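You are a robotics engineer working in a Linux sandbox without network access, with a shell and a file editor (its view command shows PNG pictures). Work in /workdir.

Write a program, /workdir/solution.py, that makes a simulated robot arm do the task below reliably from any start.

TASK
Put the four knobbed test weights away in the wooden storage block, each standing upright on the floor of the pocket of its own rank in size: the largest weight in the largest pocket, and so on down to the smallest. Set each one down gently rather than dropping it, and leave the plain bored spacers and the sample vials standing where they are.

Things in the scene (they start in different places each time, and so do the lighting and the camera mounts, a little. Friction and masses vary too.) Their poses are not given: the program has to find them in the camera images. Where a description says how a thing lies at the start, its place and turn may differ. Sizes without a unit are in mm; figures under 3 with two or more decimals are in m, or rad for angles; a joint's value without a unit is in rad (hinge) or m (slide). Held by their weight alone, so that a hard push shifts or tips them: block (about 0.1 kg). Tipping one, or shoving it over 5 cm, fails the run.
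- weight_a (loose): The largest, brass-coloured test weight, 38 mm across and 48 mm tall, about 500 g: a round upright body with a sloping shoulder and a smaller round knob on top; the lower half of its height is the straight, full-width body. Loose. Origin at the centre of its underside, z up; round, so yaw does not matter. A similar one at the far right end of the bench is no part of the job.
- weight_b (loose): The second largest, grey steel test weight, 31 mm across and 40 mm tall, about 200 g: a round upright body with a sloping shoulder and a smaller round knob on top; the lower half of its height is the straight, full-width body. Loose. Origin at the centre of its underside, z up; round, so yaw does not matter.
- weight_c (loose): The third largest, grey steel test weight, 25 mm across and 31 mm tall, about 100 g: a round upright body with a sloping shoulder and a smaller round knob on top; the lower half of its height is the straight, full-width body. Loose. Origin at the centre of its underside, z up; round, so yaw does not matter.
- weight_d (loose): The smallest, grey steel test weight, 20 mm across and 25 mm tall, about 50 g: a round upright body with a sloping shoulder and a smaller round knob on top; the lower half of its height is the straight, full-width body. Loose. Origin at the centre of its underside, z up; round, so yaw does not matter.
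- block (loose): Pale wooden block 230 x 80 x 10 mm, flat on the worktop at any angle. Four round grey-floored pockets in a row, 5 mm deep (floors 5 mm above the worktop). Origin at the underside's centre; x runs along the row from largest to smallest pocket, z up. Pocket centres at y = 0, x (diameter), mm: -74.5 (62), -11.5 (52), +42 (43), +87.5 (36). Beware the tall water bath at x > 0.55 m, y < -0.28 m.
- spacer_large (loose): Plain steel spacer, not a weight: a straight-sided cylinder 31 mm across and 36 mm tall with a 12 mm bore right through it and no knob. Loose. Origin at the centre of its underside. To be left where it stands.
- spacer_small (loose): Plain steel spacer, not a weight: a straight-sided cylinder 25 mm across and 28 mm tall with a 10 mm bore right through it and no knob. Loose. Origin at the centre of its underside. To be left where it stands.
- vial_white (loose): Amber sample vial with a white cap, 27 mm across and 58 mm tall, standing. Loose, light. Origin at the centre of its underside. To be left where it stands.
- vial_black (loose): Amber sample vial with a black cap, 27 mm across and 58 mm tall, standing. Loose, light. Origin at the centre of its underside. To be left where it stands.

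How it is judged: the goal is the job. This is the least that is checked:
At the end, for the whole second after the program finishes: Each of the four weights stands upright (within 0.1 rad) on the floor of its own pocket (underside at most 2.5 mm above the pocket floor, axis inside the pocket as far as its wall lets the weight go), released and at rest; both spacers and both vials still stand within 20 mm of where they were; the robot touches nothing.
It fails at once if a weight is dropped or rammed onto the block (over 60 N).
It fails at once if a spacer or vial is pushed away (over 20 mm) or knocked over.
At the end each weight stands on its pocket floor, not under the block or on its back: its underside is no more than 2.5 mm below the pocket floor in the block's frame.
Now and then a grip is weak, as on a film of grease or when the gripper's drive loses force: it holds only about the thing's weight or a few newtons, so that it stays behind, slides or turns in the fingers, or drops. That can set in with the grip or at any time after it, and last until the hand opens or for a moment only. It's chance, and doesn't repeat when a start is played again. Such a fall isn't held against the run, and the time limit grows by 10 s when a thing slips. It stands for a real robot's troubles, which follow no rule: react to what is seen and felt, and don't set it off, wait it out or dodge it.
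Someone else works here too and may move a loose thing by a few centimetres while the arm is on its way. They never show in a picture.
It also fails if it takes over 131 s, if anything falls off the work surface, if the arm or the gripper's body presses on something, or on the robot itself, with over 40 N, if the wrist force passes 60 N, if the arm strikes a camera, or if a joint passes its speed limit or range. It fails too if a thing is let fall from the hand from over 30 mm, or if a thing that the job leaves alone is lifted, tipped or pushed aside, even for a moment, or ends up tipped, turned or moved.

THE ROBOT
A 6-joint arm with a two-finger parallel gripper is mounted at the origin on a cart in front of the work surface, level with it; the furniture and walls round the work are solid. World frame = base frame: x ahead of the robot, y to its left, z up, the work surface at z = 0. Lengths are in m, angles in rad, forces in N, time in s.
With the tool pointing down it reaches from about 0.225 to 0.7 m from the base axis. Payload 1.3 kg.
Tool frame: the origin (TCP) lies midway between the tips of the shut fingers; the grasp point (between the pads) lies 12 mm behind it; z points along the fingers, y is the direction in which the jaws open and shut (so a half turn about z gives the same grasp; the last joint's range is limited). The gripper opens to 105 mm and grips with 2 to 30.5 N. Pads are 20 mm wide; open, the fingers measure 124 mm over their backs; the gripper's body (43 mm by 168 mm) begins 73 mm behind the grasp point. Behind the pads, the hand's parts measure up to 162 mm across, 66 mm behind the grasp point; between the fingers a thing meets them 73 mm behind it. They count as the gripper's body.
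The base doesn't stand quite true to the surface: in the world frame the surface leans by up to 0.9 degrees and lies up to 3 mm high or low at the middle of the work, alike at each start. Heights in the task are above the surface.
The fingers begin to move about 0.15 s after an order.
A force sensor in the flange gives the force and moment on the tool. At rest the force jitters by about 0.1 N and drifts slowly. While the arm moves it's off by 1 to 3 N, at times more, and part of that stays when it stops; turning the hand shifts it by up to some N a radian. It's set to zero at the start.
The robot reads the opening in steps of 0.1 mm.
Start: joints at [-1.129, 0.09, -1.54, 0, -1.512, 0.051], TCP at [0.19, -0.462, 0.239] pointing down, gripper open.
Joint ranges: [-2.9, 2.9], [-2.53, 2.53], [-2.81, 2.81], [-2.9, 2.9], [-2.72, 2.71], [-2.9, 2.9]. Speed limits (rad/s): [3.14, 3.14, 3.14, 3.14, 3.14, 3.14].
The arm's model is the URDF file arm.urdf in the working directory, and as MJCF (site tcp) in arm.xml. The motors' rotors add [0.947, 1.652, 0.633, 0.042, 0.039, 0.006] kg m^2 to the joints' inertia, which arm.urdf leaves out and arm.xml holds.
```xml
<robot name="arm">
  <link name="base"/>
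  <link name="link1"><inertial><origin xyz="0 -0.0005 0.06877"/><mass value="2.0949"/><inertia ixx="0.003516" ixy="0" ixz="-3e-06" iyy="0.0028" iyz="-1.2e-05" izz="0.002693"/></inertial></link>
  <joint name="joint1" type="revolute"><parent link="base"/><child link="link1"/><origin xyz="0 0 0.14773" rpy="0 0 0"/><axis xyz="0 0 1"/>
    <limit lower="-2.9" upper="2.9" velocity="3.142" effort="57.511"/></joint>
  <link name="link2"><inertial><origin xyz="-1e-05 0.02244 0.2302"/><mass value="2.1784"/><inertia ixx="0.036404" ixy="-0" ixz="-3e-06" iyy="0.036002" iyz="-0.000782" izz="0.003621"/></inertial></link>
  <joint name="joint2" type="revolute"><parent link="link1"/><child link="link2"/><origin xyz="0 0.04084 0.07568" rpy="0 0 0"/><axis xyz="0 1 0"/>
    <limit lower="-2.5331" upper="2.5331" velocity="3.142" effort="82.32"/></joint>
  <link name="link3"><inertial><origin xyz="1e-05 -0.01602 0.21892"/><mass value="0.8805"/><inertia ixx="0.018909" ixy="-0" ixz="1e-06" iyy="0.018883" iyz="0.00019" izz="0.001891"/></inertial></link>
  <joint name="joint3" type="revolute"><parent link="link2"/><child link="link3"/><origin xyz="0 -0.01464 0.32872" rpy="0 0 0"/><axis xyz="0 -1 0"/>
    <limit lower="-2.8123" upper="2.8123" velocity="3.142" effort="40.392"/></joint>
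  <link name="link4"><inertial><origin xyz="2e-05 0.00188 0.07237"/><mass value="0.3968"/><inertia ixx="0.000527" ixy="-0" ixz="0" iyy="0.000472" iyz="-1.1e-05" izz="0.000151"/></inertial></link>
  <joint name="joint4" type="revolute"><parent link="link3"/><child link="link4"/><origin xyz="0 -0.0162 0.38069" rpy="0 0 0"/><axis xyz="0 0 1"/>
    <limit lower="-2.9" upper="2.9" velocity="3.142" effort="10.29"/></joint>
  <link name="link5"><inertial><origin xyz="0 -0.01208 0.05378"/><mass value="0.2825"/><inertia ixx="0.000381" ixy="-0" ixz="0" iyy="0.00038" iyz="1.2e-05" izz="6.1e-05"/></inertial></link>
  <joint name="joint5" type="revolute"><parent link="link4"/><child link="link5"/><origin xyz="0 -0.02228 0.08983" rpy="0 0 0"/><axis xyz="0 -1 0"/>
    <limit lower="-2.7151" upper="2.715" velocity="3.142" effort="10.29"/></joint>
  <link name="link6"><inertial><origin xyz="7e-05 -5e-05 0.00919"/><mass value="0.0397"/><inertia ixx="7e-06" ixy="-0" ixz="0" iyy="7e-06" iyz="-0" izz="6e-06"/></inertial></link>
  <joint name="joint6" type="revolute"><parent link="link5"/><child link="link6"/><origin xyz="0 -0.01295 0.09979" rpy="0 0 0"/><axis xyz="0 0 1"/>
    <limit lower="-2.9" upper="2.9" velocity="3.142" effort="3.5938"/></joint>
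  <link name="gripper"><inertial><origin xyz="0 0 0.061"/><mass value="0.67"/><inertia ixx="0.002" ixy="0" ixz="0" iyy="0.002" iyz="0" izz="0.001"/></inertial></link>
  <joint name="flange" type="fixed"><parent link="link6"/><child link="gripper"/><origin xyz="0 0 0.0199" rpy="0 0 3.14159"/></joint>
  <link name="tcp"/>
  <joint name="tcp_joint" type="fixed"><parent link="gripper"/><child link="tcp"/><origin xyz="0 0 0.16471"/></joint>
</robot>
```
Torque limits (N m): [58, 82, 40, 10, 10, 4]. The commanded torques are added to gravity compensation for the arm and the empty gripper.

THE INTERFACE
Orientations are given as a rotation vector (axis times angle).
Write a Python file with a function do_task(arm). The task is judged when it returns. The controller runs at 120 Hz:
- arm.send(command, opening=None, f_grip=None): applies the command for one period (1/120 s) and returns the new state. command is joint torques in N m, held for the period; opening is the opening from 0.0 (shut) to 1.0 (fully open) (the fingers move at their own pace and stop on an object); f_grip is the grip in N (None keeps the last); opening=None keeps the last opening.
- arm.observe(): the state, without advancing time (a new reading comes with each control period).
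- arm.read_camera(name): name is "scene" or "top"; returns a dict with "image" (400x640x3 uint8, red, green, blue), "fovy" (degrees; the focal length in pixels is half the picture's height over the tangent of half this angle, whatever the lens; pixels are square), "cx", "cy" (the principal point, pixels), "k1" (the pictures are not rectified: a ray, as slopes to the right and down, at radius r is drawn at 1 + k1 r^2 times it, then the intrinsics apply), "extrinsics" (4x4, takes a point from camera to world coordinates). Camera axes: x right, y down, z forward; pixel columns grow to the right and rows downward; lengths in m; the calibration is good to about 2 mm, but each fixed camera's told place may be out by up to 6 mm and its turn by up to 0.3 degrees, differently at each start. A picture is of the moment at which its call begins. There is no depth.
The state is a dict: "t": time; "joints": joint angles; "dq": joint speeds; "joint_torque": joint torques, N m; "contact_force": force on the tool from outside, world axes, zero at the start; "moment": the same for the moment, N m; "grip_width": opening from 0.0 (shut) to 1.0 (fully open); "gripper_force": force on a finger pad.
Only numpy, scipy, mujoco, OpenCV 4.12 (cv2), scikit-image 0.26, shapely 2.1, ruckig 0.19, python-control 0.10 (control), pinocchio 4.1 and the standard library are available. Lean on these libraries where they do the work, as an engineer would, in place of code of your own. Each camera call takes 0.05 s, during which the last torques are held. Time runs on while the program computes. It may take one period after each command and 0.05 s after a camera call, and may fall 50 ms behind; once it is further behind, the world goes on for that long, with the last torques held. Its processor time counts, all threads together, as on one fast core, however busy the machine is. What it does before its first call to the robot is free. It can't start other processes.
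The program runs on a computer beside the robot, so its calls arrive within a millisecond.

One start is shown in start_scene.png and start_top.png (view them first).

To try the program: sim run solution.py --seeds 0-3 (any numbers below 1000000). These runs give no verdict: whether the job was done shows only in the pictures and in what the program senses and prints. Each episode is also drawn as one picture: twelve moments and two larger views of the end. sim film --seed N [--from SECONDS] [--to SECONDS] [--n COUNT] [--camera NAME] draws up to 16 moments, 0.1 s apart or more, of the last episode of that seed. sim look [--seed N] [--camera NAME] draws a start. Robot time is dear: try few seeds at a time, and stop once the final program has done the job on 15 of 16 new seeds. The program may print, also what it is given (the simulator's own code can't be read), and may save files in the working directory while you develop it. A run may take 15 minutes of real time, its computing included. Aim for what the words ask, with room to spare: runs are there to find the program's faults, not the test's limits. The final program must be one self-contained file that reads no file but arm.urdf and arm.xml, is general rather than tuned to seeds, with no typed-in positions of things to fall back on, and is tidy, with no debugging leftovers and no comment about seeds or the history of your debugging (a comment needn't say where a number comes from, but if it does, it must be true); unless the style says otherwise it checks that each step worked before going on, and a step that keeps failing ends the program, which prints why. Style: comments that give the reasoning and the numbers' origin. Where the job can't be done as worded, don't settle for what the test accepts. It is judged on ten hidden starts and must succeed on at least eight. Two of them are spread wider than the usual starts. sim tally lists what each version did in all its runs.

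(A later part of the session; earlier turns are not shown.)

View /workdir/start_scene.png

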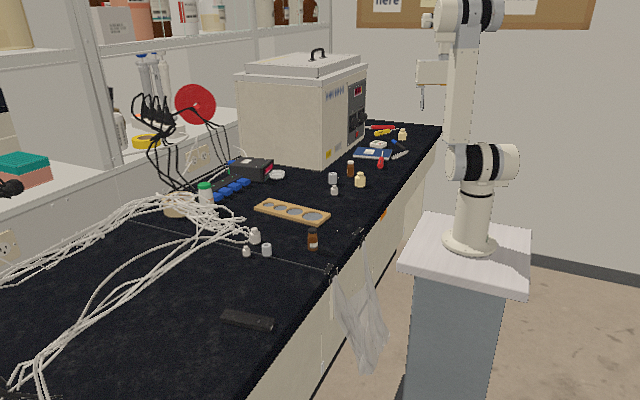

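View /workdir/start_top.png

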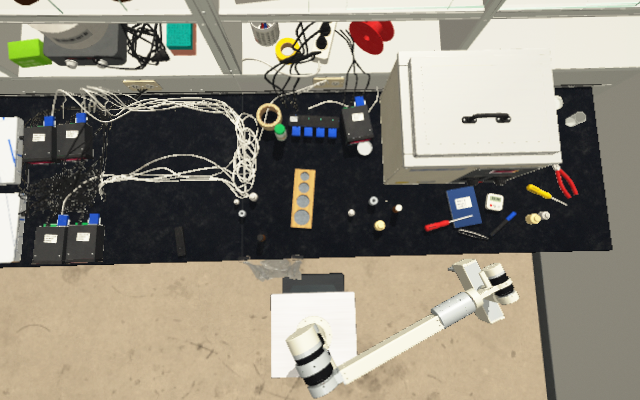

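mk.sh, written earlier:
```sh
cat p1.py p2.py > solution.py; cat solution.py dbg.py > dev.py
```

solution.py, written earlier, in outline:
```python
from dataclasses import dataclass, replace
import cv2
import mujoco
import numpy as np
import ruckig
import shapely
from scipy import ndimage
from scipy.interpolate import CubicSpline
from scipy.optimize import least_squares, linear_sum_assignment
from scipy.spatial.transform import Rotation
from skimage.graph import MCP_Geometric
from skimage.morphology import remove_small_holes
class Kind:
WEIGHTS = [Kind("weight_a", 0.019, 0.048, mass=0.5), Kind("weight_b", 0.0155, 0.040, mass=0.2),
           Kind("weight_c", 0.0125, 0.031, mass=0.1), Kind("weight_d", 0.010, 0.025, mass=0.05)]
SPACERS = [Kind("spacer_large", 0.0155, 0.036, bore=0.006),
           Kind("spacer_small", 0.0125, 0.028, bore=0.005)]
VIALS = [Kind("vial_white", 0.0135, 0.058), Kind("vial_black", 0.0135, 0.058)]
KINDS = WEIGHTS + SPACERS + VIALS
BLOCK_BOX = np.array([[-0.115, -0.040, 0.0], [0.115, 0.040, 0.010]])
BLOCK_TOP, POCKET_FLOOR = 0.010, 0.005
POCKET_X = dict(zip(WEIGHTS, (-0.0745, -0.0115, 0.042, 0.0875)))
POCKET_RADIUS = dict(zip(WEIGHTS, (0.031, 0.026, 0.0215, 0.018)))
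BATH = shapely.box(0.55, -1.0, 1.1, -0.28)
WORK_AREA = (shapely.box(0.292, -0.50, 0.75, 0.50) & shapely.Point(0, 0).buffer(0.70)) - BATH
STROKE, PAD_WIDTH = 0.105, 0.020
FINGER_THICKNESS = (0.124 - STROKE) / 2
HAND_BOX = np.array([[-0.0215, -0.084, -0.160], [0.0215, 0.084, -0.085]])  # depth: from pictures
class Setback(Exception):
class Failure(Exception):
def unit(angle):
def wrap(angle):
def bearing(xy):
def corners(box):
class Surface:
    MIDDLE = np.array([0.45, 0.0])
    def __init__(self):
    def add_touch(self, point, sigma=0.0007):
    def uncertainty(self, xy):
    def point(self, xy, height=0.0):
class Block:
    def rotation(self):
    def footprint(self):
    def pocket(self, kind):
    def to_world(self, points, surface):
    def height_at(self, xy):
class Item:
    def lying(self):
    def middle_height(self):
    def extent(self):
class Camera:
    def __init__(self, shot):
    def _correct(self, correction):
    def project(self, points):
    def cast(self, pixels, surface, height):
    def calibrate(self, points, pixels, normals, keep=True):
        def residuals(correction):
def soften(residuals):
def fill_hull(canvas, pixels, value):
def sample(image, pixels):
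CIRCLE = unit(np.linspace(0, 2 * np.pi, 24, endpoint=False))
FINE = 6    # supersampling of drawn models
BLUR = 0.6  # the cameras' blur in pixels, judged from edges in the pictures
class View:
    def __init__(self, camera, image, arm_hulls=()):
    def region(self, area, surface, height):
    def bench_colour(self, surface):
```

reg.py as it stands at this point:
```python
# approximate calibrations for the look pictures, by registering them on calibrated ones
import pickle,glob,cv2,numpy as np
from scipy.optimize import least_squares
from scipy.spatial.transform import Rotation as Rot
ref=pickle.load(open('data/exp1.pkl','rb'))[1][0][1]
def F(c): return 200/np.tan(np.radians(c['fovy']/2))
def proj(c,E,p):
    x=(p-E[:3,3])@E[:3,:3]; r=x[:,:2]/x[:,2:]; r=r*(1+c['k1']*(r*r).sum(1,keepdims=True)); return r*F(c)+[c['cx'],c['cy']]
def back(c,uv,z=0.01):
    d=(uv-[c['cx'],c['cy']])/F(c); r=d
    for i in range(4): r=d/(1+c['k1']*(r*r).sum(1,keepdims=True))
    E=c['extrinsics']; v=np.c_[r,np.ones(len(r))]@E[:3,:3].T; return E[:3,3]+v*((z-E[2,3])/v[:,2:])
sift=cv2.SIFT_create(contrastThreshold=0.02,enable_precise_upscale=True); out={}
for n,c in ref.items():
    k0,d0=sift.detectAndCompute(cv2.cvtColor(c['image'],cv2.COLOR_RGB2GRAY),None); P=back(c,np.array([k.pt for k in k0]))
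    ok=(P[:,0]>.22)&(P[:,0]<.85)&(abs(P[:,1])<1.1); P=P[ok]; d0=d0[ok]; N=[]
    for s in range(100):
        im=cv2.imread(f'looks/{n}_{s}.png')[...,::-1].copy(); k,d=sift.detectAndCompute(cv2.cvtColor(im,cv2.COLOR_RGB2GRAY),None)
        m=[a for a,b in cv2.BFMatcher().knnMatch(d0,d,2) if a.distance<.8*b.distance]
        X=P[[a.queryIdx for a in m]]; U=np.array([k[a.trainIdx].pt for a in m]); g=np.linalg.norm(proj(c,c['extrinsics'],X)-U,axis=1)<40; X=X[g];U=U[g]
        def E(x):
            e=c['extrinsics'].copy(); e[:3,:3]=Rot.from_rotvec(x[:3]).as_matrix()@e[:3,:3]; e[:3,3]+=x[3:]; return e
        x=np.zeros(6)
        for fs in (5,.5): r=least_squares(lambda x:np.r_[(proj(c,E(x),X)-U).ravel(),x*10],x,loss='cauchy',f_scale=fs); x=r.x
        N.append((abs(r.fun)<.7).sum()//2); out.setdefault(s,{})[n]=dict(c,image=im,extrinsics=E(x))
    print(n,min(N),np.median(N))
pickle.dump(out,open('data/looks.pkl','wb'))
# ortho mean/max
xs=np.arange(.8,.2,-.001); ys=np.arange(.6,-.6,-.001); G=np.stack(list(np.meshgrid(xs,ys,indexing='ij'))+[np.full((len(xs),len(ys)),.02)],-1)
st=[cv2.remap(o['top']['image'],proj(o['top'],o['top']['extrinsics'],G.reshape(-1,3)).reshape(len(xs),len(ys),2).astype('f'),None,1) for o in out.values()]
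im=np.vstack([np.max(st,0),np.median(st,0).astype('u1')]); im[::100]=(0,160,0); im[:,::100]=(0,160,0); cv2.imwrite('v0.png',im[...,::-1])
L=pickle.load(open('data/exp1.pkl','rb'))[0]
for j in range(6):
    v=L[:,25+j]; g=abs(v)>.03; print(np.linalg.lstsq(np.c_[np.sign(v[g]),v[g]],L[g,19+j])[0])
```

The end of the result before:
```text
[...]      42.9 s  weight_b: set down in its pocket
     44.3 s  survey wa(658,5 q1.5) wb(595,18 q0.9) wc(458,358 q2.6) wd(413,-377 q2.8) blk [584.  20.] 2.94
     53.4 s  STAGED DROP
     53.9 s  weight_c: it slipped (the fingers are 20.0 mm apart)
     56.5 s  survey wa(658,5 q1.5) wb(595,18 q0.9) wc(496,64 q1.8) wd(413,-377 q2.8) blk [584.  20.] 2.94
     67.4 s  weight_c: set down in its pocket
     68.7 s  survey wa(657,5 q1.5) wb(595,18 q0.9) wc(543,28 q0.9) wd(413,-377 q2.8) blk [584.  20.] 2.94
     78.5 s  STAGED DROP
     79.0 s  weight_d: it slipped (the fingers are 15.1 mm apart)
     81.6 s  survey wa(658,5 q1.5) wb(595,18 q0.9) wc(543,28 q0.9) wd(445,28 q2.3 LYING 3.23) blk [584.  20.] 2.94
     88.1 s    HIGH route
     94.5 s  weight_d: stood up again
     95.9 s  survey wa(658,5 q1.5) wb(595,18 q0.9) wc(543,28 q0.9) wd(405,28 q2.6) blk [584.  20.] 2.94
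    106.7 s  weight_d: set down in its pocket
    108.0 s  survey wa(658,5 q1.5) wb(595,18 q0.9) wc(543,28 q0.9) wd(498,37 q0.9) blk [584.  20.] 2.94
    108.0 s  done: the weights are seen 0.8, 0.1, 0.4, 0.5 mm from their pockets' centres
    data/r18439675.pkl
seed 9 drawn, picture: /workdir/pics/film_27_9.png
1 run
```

```bash
cd /workdir; sim run solution.py --seeds 1000-1003 | tee f1.txt | grep -v "set down in" | cut -c1-220
```

```text
seed 1000: ran (72.49 s, 4.23 s of it while the program computed)
  peaks (forces smoothed over 0.04 s; joint_speed as a share of its limit): {'wrist_N': 8.08, 'joint_speed': 0.59}; upsets: ['weight_a was moved 30 mm at 0.6 s']
  printed:
     10.7 s  weight_a: it slipped (the fingers are 33.1 mm apart)
     70.1 s  done: the weights are seen 0.6, 1.1, 0.3, 1.2 mm from their pockets' centres
seed 1001: ran (63.52 s, 3.12 s of it while the program computed)
  peaks (forces smoothed over 0.04 s; joint_speed as a share of its limit): {'wrist_N': 5.75, 'joint_speed': 0.52}; upsets: ['weight_a was moved 31 mm at 0.7 s']
  printed:
     61.5 s  done: the weights are seen 0.8, 1.0, 0.8, 1.1 mm from their pockets' centres
seed 1002: ran (60.89 s, 3.2 s of it while the program computed)
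  peaks (forces smoothed over 0.04 s; joint_speed as a share of its limit): {'wrist_N': 6.41, 'joint_speed': 0.48}
  printed:
     58.9 s  done: the weights are seen 1.6, 2.3, 1.1, 0.7 mm from their pockets' centres
seed 1003: ran (64.71 s, 3.12 s of it while the program computed)
  peaks (forces smoothed over 0.04 s; joint_speed as a share of its limit): {'wrist_N': 5.16, 'joint_speed': 0.5}; upsets: ['weight_a was moved 34 mm at 2.1 s']
  printed:
     62.6 s  done: the weights are seen 1.2, 2.3, 2.0, 1.5 mm from their pockets' centres
seed 1000 drawn, picture: /workdir/pics/film_31_1000.png
seed 1001 drawn, picture: /workdir/pics/film_31_1001.png
seed 1002 drawn, picture: /workdir/pics/film_31_1002.png
seed 1003 drawn, picture: /workdir/pics/film_31_1003.png
4 run
```

```bash
cd /workdir; sim run solution.py --seeds 1004-1009 | tee f2.txt | grep -v -E "set down in|drawn" | cut -c1-220
```

View /workdir/pics/film_31_1000.png

```text
seed 1004: ran (66.87 s, 3.44 s of it while the program computed)
  peaks (forces smoothed over 0.04 s; joint_speed as a share of its limit): {'wrist_N': 5.72, 'joint_speed': 0.5}; upsets: ['weight_a was moved 32 mm at 0.5 s']
  printed:
     64.6 s  done: the weights are seen 2.3, 3.4, 2.9, 2.2 mm from their pockets' centres
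seed 1005: ran (72.49 s, 4.03 s of it while the program computed)
  peaks (forces smoothed over 0.04 s; joint_speed as a share of its limit): {'wrist_N': 5.95, 'joint_speed': 0.53}
  printed:
     40.3 s  weight_c: the grip is only 4.5 N
     70.3 s  done: the weights are seen 0.7, 0.3, 0.2, 0.4 mm from their pockets' centres
seed 1006: ran (76.88 s, 4.52 s of it while the program computed)
  peaks (forces smoothed over 0.04 s; joint_speed as a share of its limit): {'wrist_N': 7.68, 'joint_speed': 0.48}; upsets: ['weight_a was moved 27 mm at 2.5 s']
  printed:
     11.2 s  weight_a: it slipped (the fingers are 33.1 mm apart)
     74.8 s  done: the weights are seen 0.6, 0.7, 1.4, 2.0 mm from their pockets' centres
seed 1007: ran (66.93 s, 5.58 s of it while the program computed)
  peaks (forces smoothed over 0.04 s; joint_speed as a share of its limit): {'wrist_N': 6.49, 'joint_speed': 0.61}; upsets: ['weight_a was moved 19 mm at 0.7 s']
  printed:
     64.4 s  done: the weights are seen 0.6, 4.9, 1.4, 2.2 mm from their pockets' centres
seed 1008: ran (66.38 s, 2.88 s of it while the program computed)
  peaks (forces smoothed over 0.04 s; joint_speed as a share of its limit): {'wrist_N': 5.67, 'joint_speed': 0.58}; upsets: ['weight_a was moved 19 mm at 2.2 s']
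  printed:
     64.5 s  done: the weights are seen 1.5, 0.7, 0.8, 2.3 mm from their pockets' centres
seed 1009: ran (84.18 s, 5.22 s of it while the program computed)
  peaks (forces smoothed over 0.04 s; joint_speed as a share of its limit): {'wrist_N': 5.98, 'joint_speed': 0.48}; upsets: ['weight_a was moved 32 mm at 0.6 s']
  printed:
     40.2 s  weight_c: the grip is only 4.2 N
     49.6 s  weight_c: the grip is only 2.6 N
     81.8 s  done: the weights are seen 0.6, 0.8, 2.1, 1.3 mm from their pockets' centres
6 run
```

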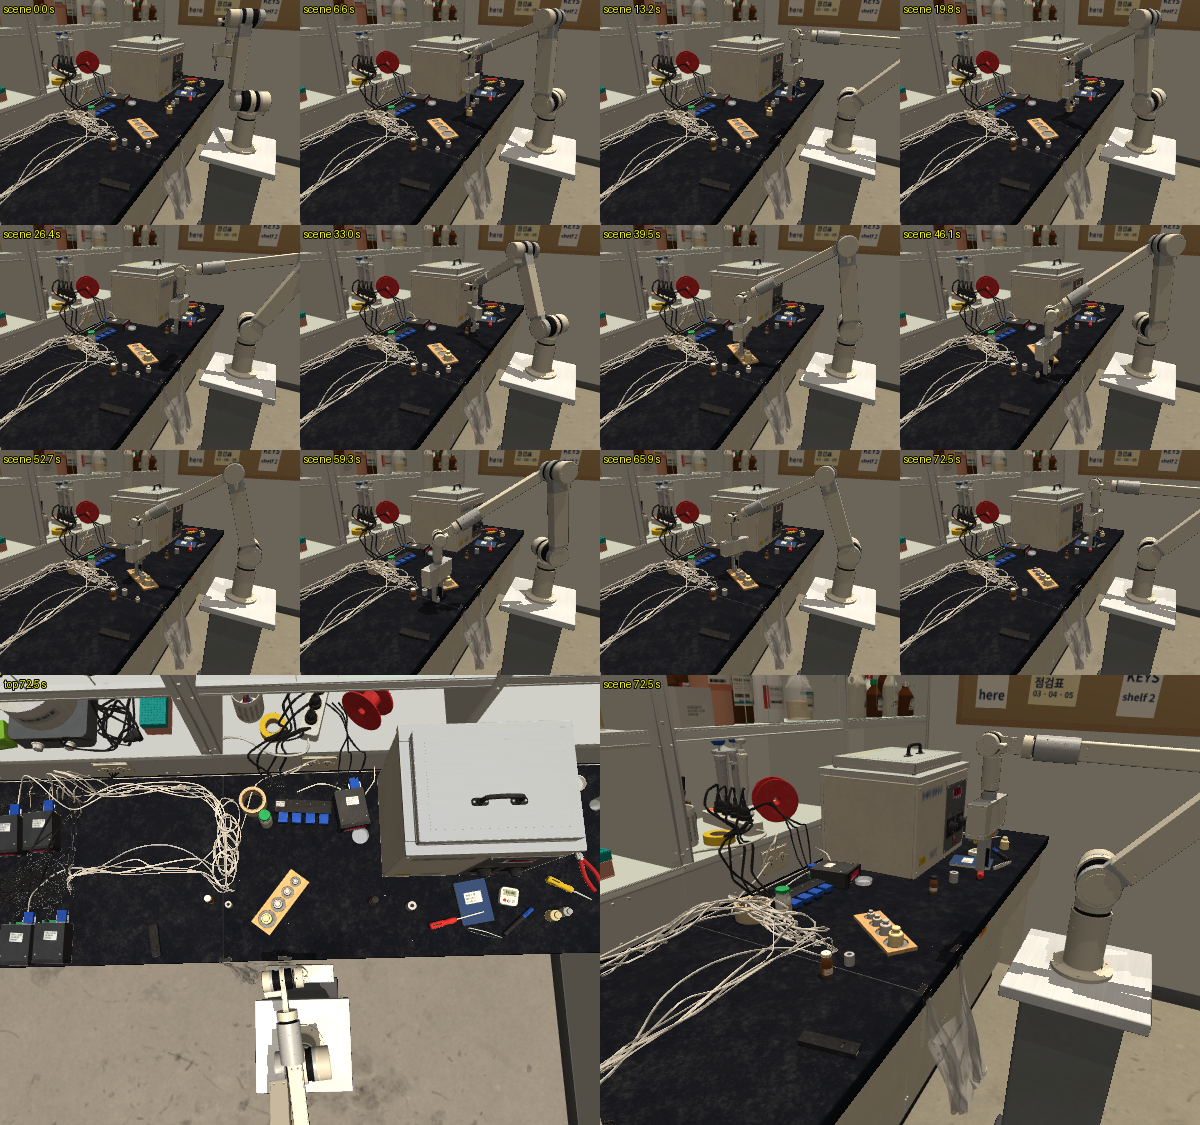

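```bash
cd /workdir; sim run solution.py --seeds 1010-1015 | tee f3.txt | grep -v -E "set down in|drawn" | cut -c1-220; sim tally; python3 - <<'E'
import cv2,glob,numpy as np
t=[]
for s in range(1000,1016):
    im=cv2.imread(glob.glob(f'pics/film_*_{s}.png')[0]); x=cv2.resize(np.hstack([im[825:985,150:450],im[850:1010,750:1010]]),None,fx=1.7,fy=1.7,interpolation=cv2.INTER_CUBIC); cv2.putText(x,str(s),(5,262),0,.7,(0,255,0),2); t.append(x)
for k in(0,1): cv2.imwrite(f'v{k}.png',np.vstack([np.hstack(t[8*k+2*i:8*k+2*i+2]) for i in range(4)]))
E
```

View /workdir/v0.png

View /workdir/v1.png

```text
seed 1010: ran (62.47 s, 2.57 s of it while the program computed)
  peaks (forces smoothed over 0.04 s; joint_speed as a share of its limit): {'wrist_N': 6.37, 'joint_speed': 0.5}
  printed:
     60.5 s  done: the weights are seen 1.4, 1.3, 1.4, 1.4 mm from their pockets' centres
seed 1011: ran (70.04 s, 3.24 s of it while the program computed)
  peaks (forces smoothed over 0.04 s; joint_speed as a share of its limit): {'wrist_N': 6.18, 'joint_speed': 0.64}; upsets: ['weight_a was moved 32 mm at 2.5 s']
  printed:
     68.0 s  done: the weights are seen 2.0, 1.3, 1.6, 1.4 mm from their pockets' centres
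seed 1012: ran (65.12 s, 3.23 s of it while the program computed)
  peaks (forces smoothed over 0.04 s; joint_speed as a share of its limit): {'wrist_N': 5.75, 'joint_speed': 0.5}
  printed:
     63.0 s  done: the weights are seen 1.3, 3.4, 3.1, 2.8 mm from their pockets' centres
seed 1013: ran (73.31 s, 4.12 s of it while the program computed)
  peaks (forces smoothed over 0.04 s; joint_speed as a share of its limit): {'wrist_N': 6.2, 'joint_speed': 0.48}; upsets: ['weight_a was moved 30 mm at 0.7 s']
  printed:
     24.8 s  weight_b: the grip is only 5.2 N
     71.1 s  done: the weights are seen 0.5, 2.2, 1.7, 0.8 mm from their pockets' centres
seed 1014: ran (60.61 s, 2.7 s of it while the program computed)
  peaks (forces smoothed over 0.04 s; joint_speed as a share of its limit): {'wrist_N': 6.28, 'joint_speed': 0.64}
  printed:
     58.5 s  done: the weights are seen 0.9, 2.7, 1.6, 1.2 mm from their pockets' centres
seed 1015: ran (66.15 s, 8.4 s of it while the program computed)
  peaks (forces smoothed over 0.04 s; joint_speed as a share of its limit): {'wrist_N': 5.7, 'joint_speed': 0.54}; upsets: ['weight_a was moved 29 mm at 2.6 s']
  printed:
     55.1 s  weight_d: the fingers closed to 15.1 mm, which is not its width
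     63.6 s  giving up: weight_d is not to be seen, or its pocket is not free
6 run
versions 1-4: 6 runs
version 5, dev.py: 2 runs, on seeds 0-1; peak wrist force 6 N, highest fall 0 mm, largest shift of a thing to be left alone 0 mm
version 6, dev.py: 6 runs, on seeds 13-15,18-20; peak wrist force 6 N, highest fall 0 mm, largest shift of a thing to be left alone 0 mm
version 7, dev.py: 1 runs, on seeds 18; peak wrist force 6 N, highest fall 0 mm, largest shift of a thing to be left alone 0 mm
version 8, devh.py: 1 runs, on seeds 13; peak wrist force 1 N, highest fall 0 mm, largest shift of a thing to be left alone 0 mm
version 9, devh.py: 1 runs, on seeds 13; peak wrist force 5 N, highest fall 0 mm, largest shift of a thing to be left alone 0 mm
version 10, devh.py: 1 runs, on seeds 14; peak wrist force 6 N, highest fall 0 mm, largest shift of a thing to be left alone 0 mm
version 11, dev.py: 4 runs, on seeds 13,20,28,55; peak wrist force 8 N, highest fall 0 mm, largest shift of a thing to be left alone 0 mm
version 12, devh.py: 2 runs, on seeds 7,9; peak wrist force 60 N, highest fall 8 mm, largest shift of a thing to be left alone 0 mm
version 13, devh.py: 1 runs, on seeds 9; peak wrist force 10 N, highest fall 7 mm, largest shift of a thing to be left alone 0 mm
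version 14, devh.py: 1 runs, on seeds 9; peak wrist force 5 N, highest fall 0 mm, largest shift of a thing to be left alone 0 mm
version 15, devh.py: 1 runs, on seeds 9; peak wrist force 10 N, highest fall 7 mm, largest shift of a thing to be left alone 0 mm
version 16, solution.py as it stands: 16 runs, on seeds 1000-1015; peak wrist force 8 N, highest fall 0 mm, largest shift of a thing to be left alone 0 mm
```

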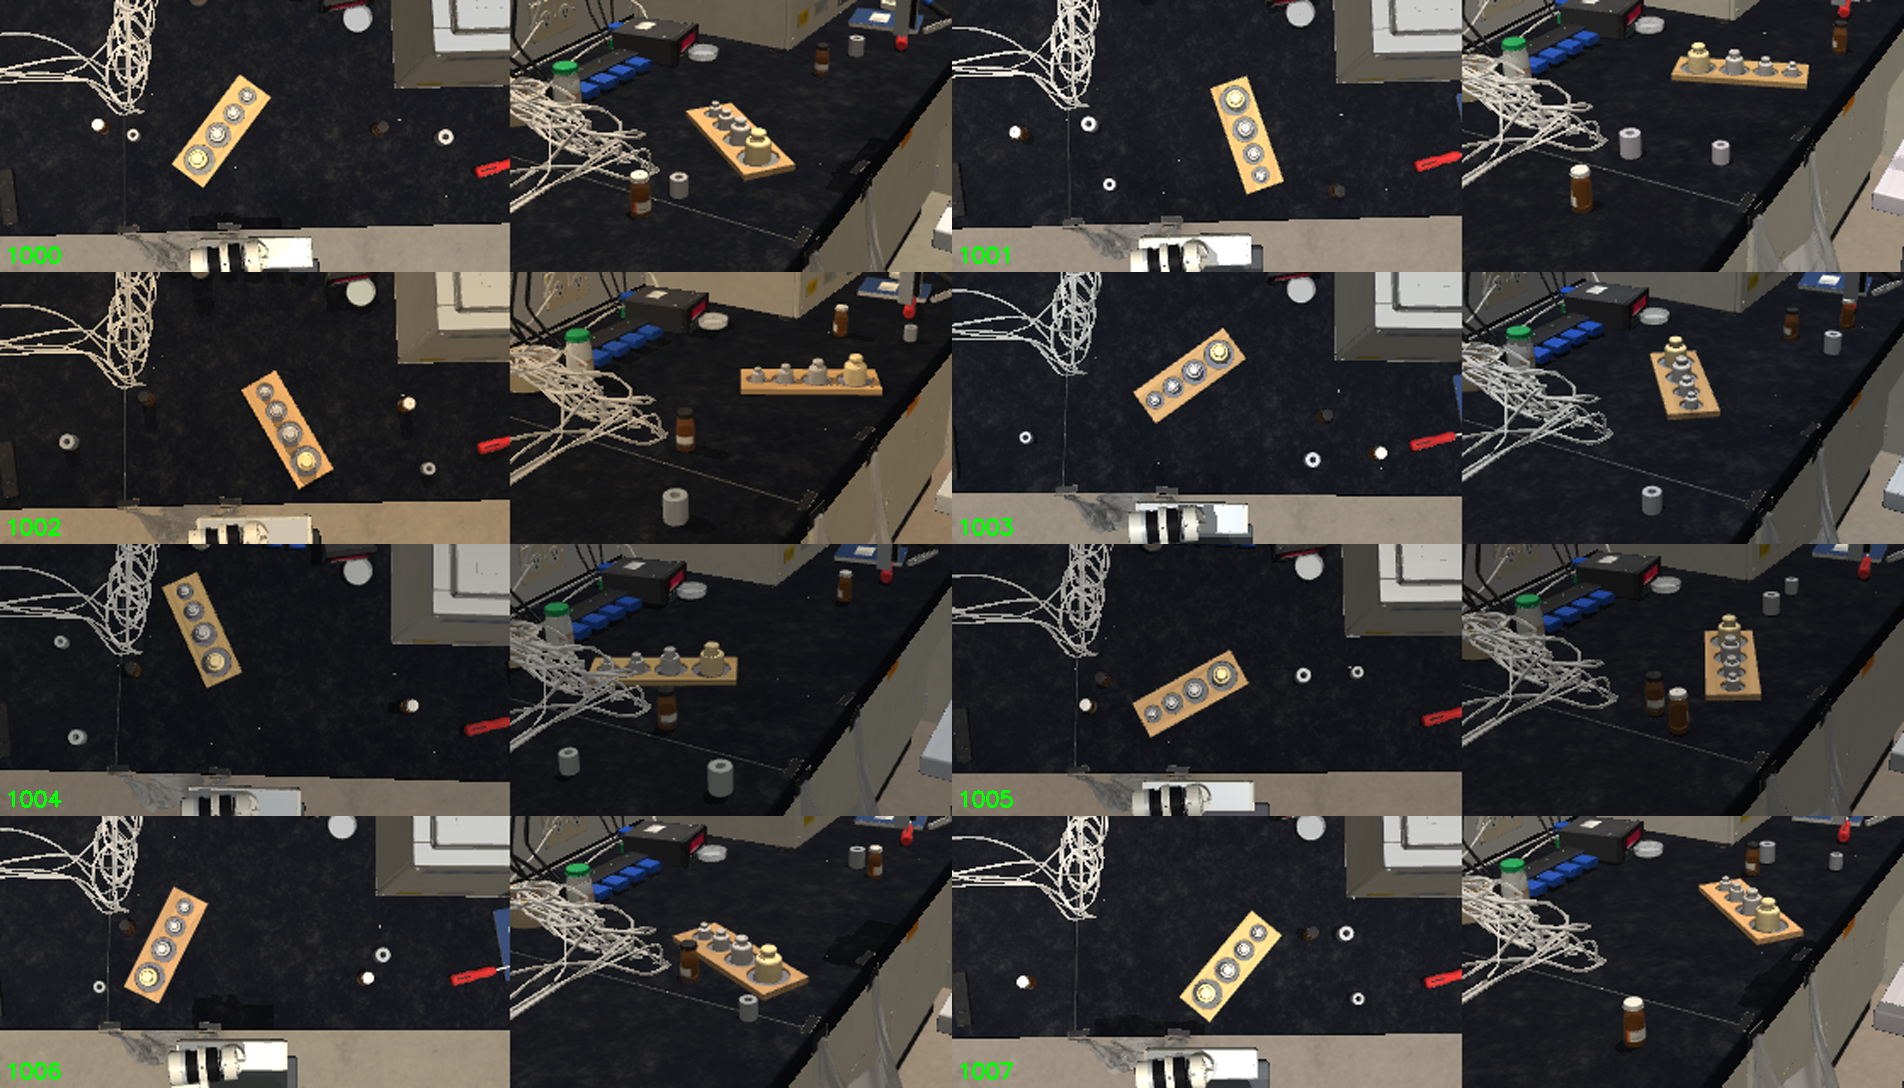

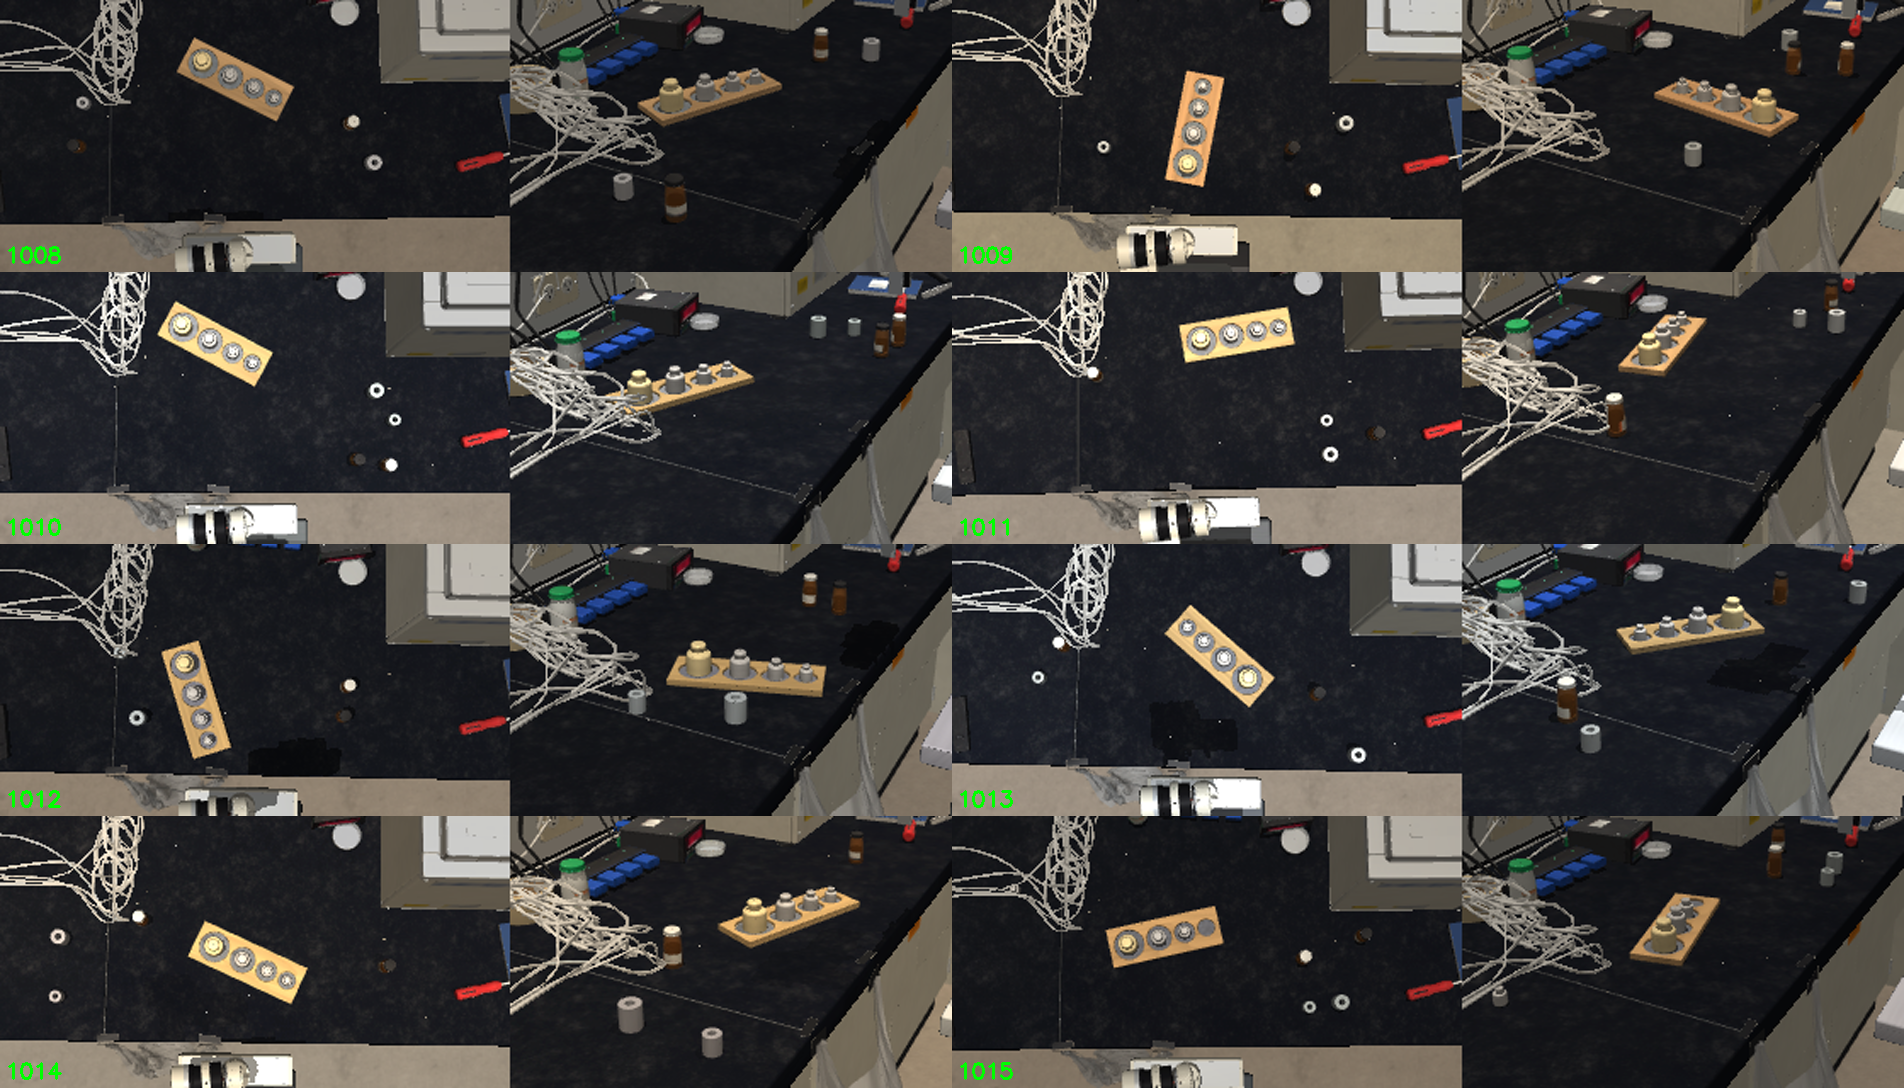

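```bash
cd /workdir; for c in top scene; do cp $(sim look --seed 1015 --camera $c | awk '{print $2}') looks/${c}_1015.png; done
sed -e 's/for s in range(100)/for s in [1015]/' -e 's#data/looks.pkl#data/l1015.pkl#' -e '/^# ortho/,$d' reg.py > reg2.py; python3 reg2.py; python3 - <<'E'
import pickle, solution
from solution import *
D=pickle.load(open('data/l1015.pkl','rb'))[1015]
class A:
    def observe(s): return dict(t=0,joints=np.array([-1.129,.09,-1.54,0,-1.512,.051]))
    def read_camera(s,n): return D[n]
for r in(.70,.73):
    solution.WORK_AREA=(shapely.box(0.292,-0.5,0.75,0.5)&shapely.Point(0,0).buffer(r))-BATH
    J=Job(A()); J.draw_back=lambda:0; J.survey(); i=J.items[WEIGHTS[3]]; print(r,i.xy.round(3),np.linalg.norm(i.xy).round(3),round(i.quality,2))
E
mkdir -p dev_files; mv $(ls *.py | grep -v '^solution.py$') *.txt mk.sh v*.png looks data dev_files/; rm -rf __pycache__; ls; sim tally | tail -1
```

```text
top 145 145.0
scene 75 75.0
0.7 [0.629 0.23 ] 0.669 0.37
0.73 [ 0.696 -0.211] 0.727 1.02
arm.urdf
arm.xml
dev_files
pics
solution.py
start_scene.png
start_top.png
version 16, solution.py as it stands: 16 runs, on seeds 1000-1015; peak wrist force 8 N, highest fall 0 mm, largest shift of a thing to be left alone 0 mm
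```

```bash
cd /workdir; python3 -B - <<'E'
import pickle
from solution import *
D=pickle.load(open('dev_files/data/l1015.pkl','rb'))[1015]
class A:
    def observe(s): return dict(t=0,joints=np.array([-1.129,.09,-1.54,0,-1.512,.051]))
    def read_camera(s,n): return D[n]
J=Job(A()); J.draw_back=lambda:0; J.survey(); F=ItemFinder(*J.reference.values(),J.block,J.surface)
i=max((F.fit(WEIGHTS[3],F.top_pixel(np.array([x,y])),3.,1.) for x in np.arange(.56,.68,.02) for y in np.arange(.32,.44,.02)),key=lambda i:i.score); print(i.xy,np.linalg.norm(i.xy),i.quality)
E
```

```text
[0.60870079 0.36224938] 0.7083369716495918 0.43266588
```

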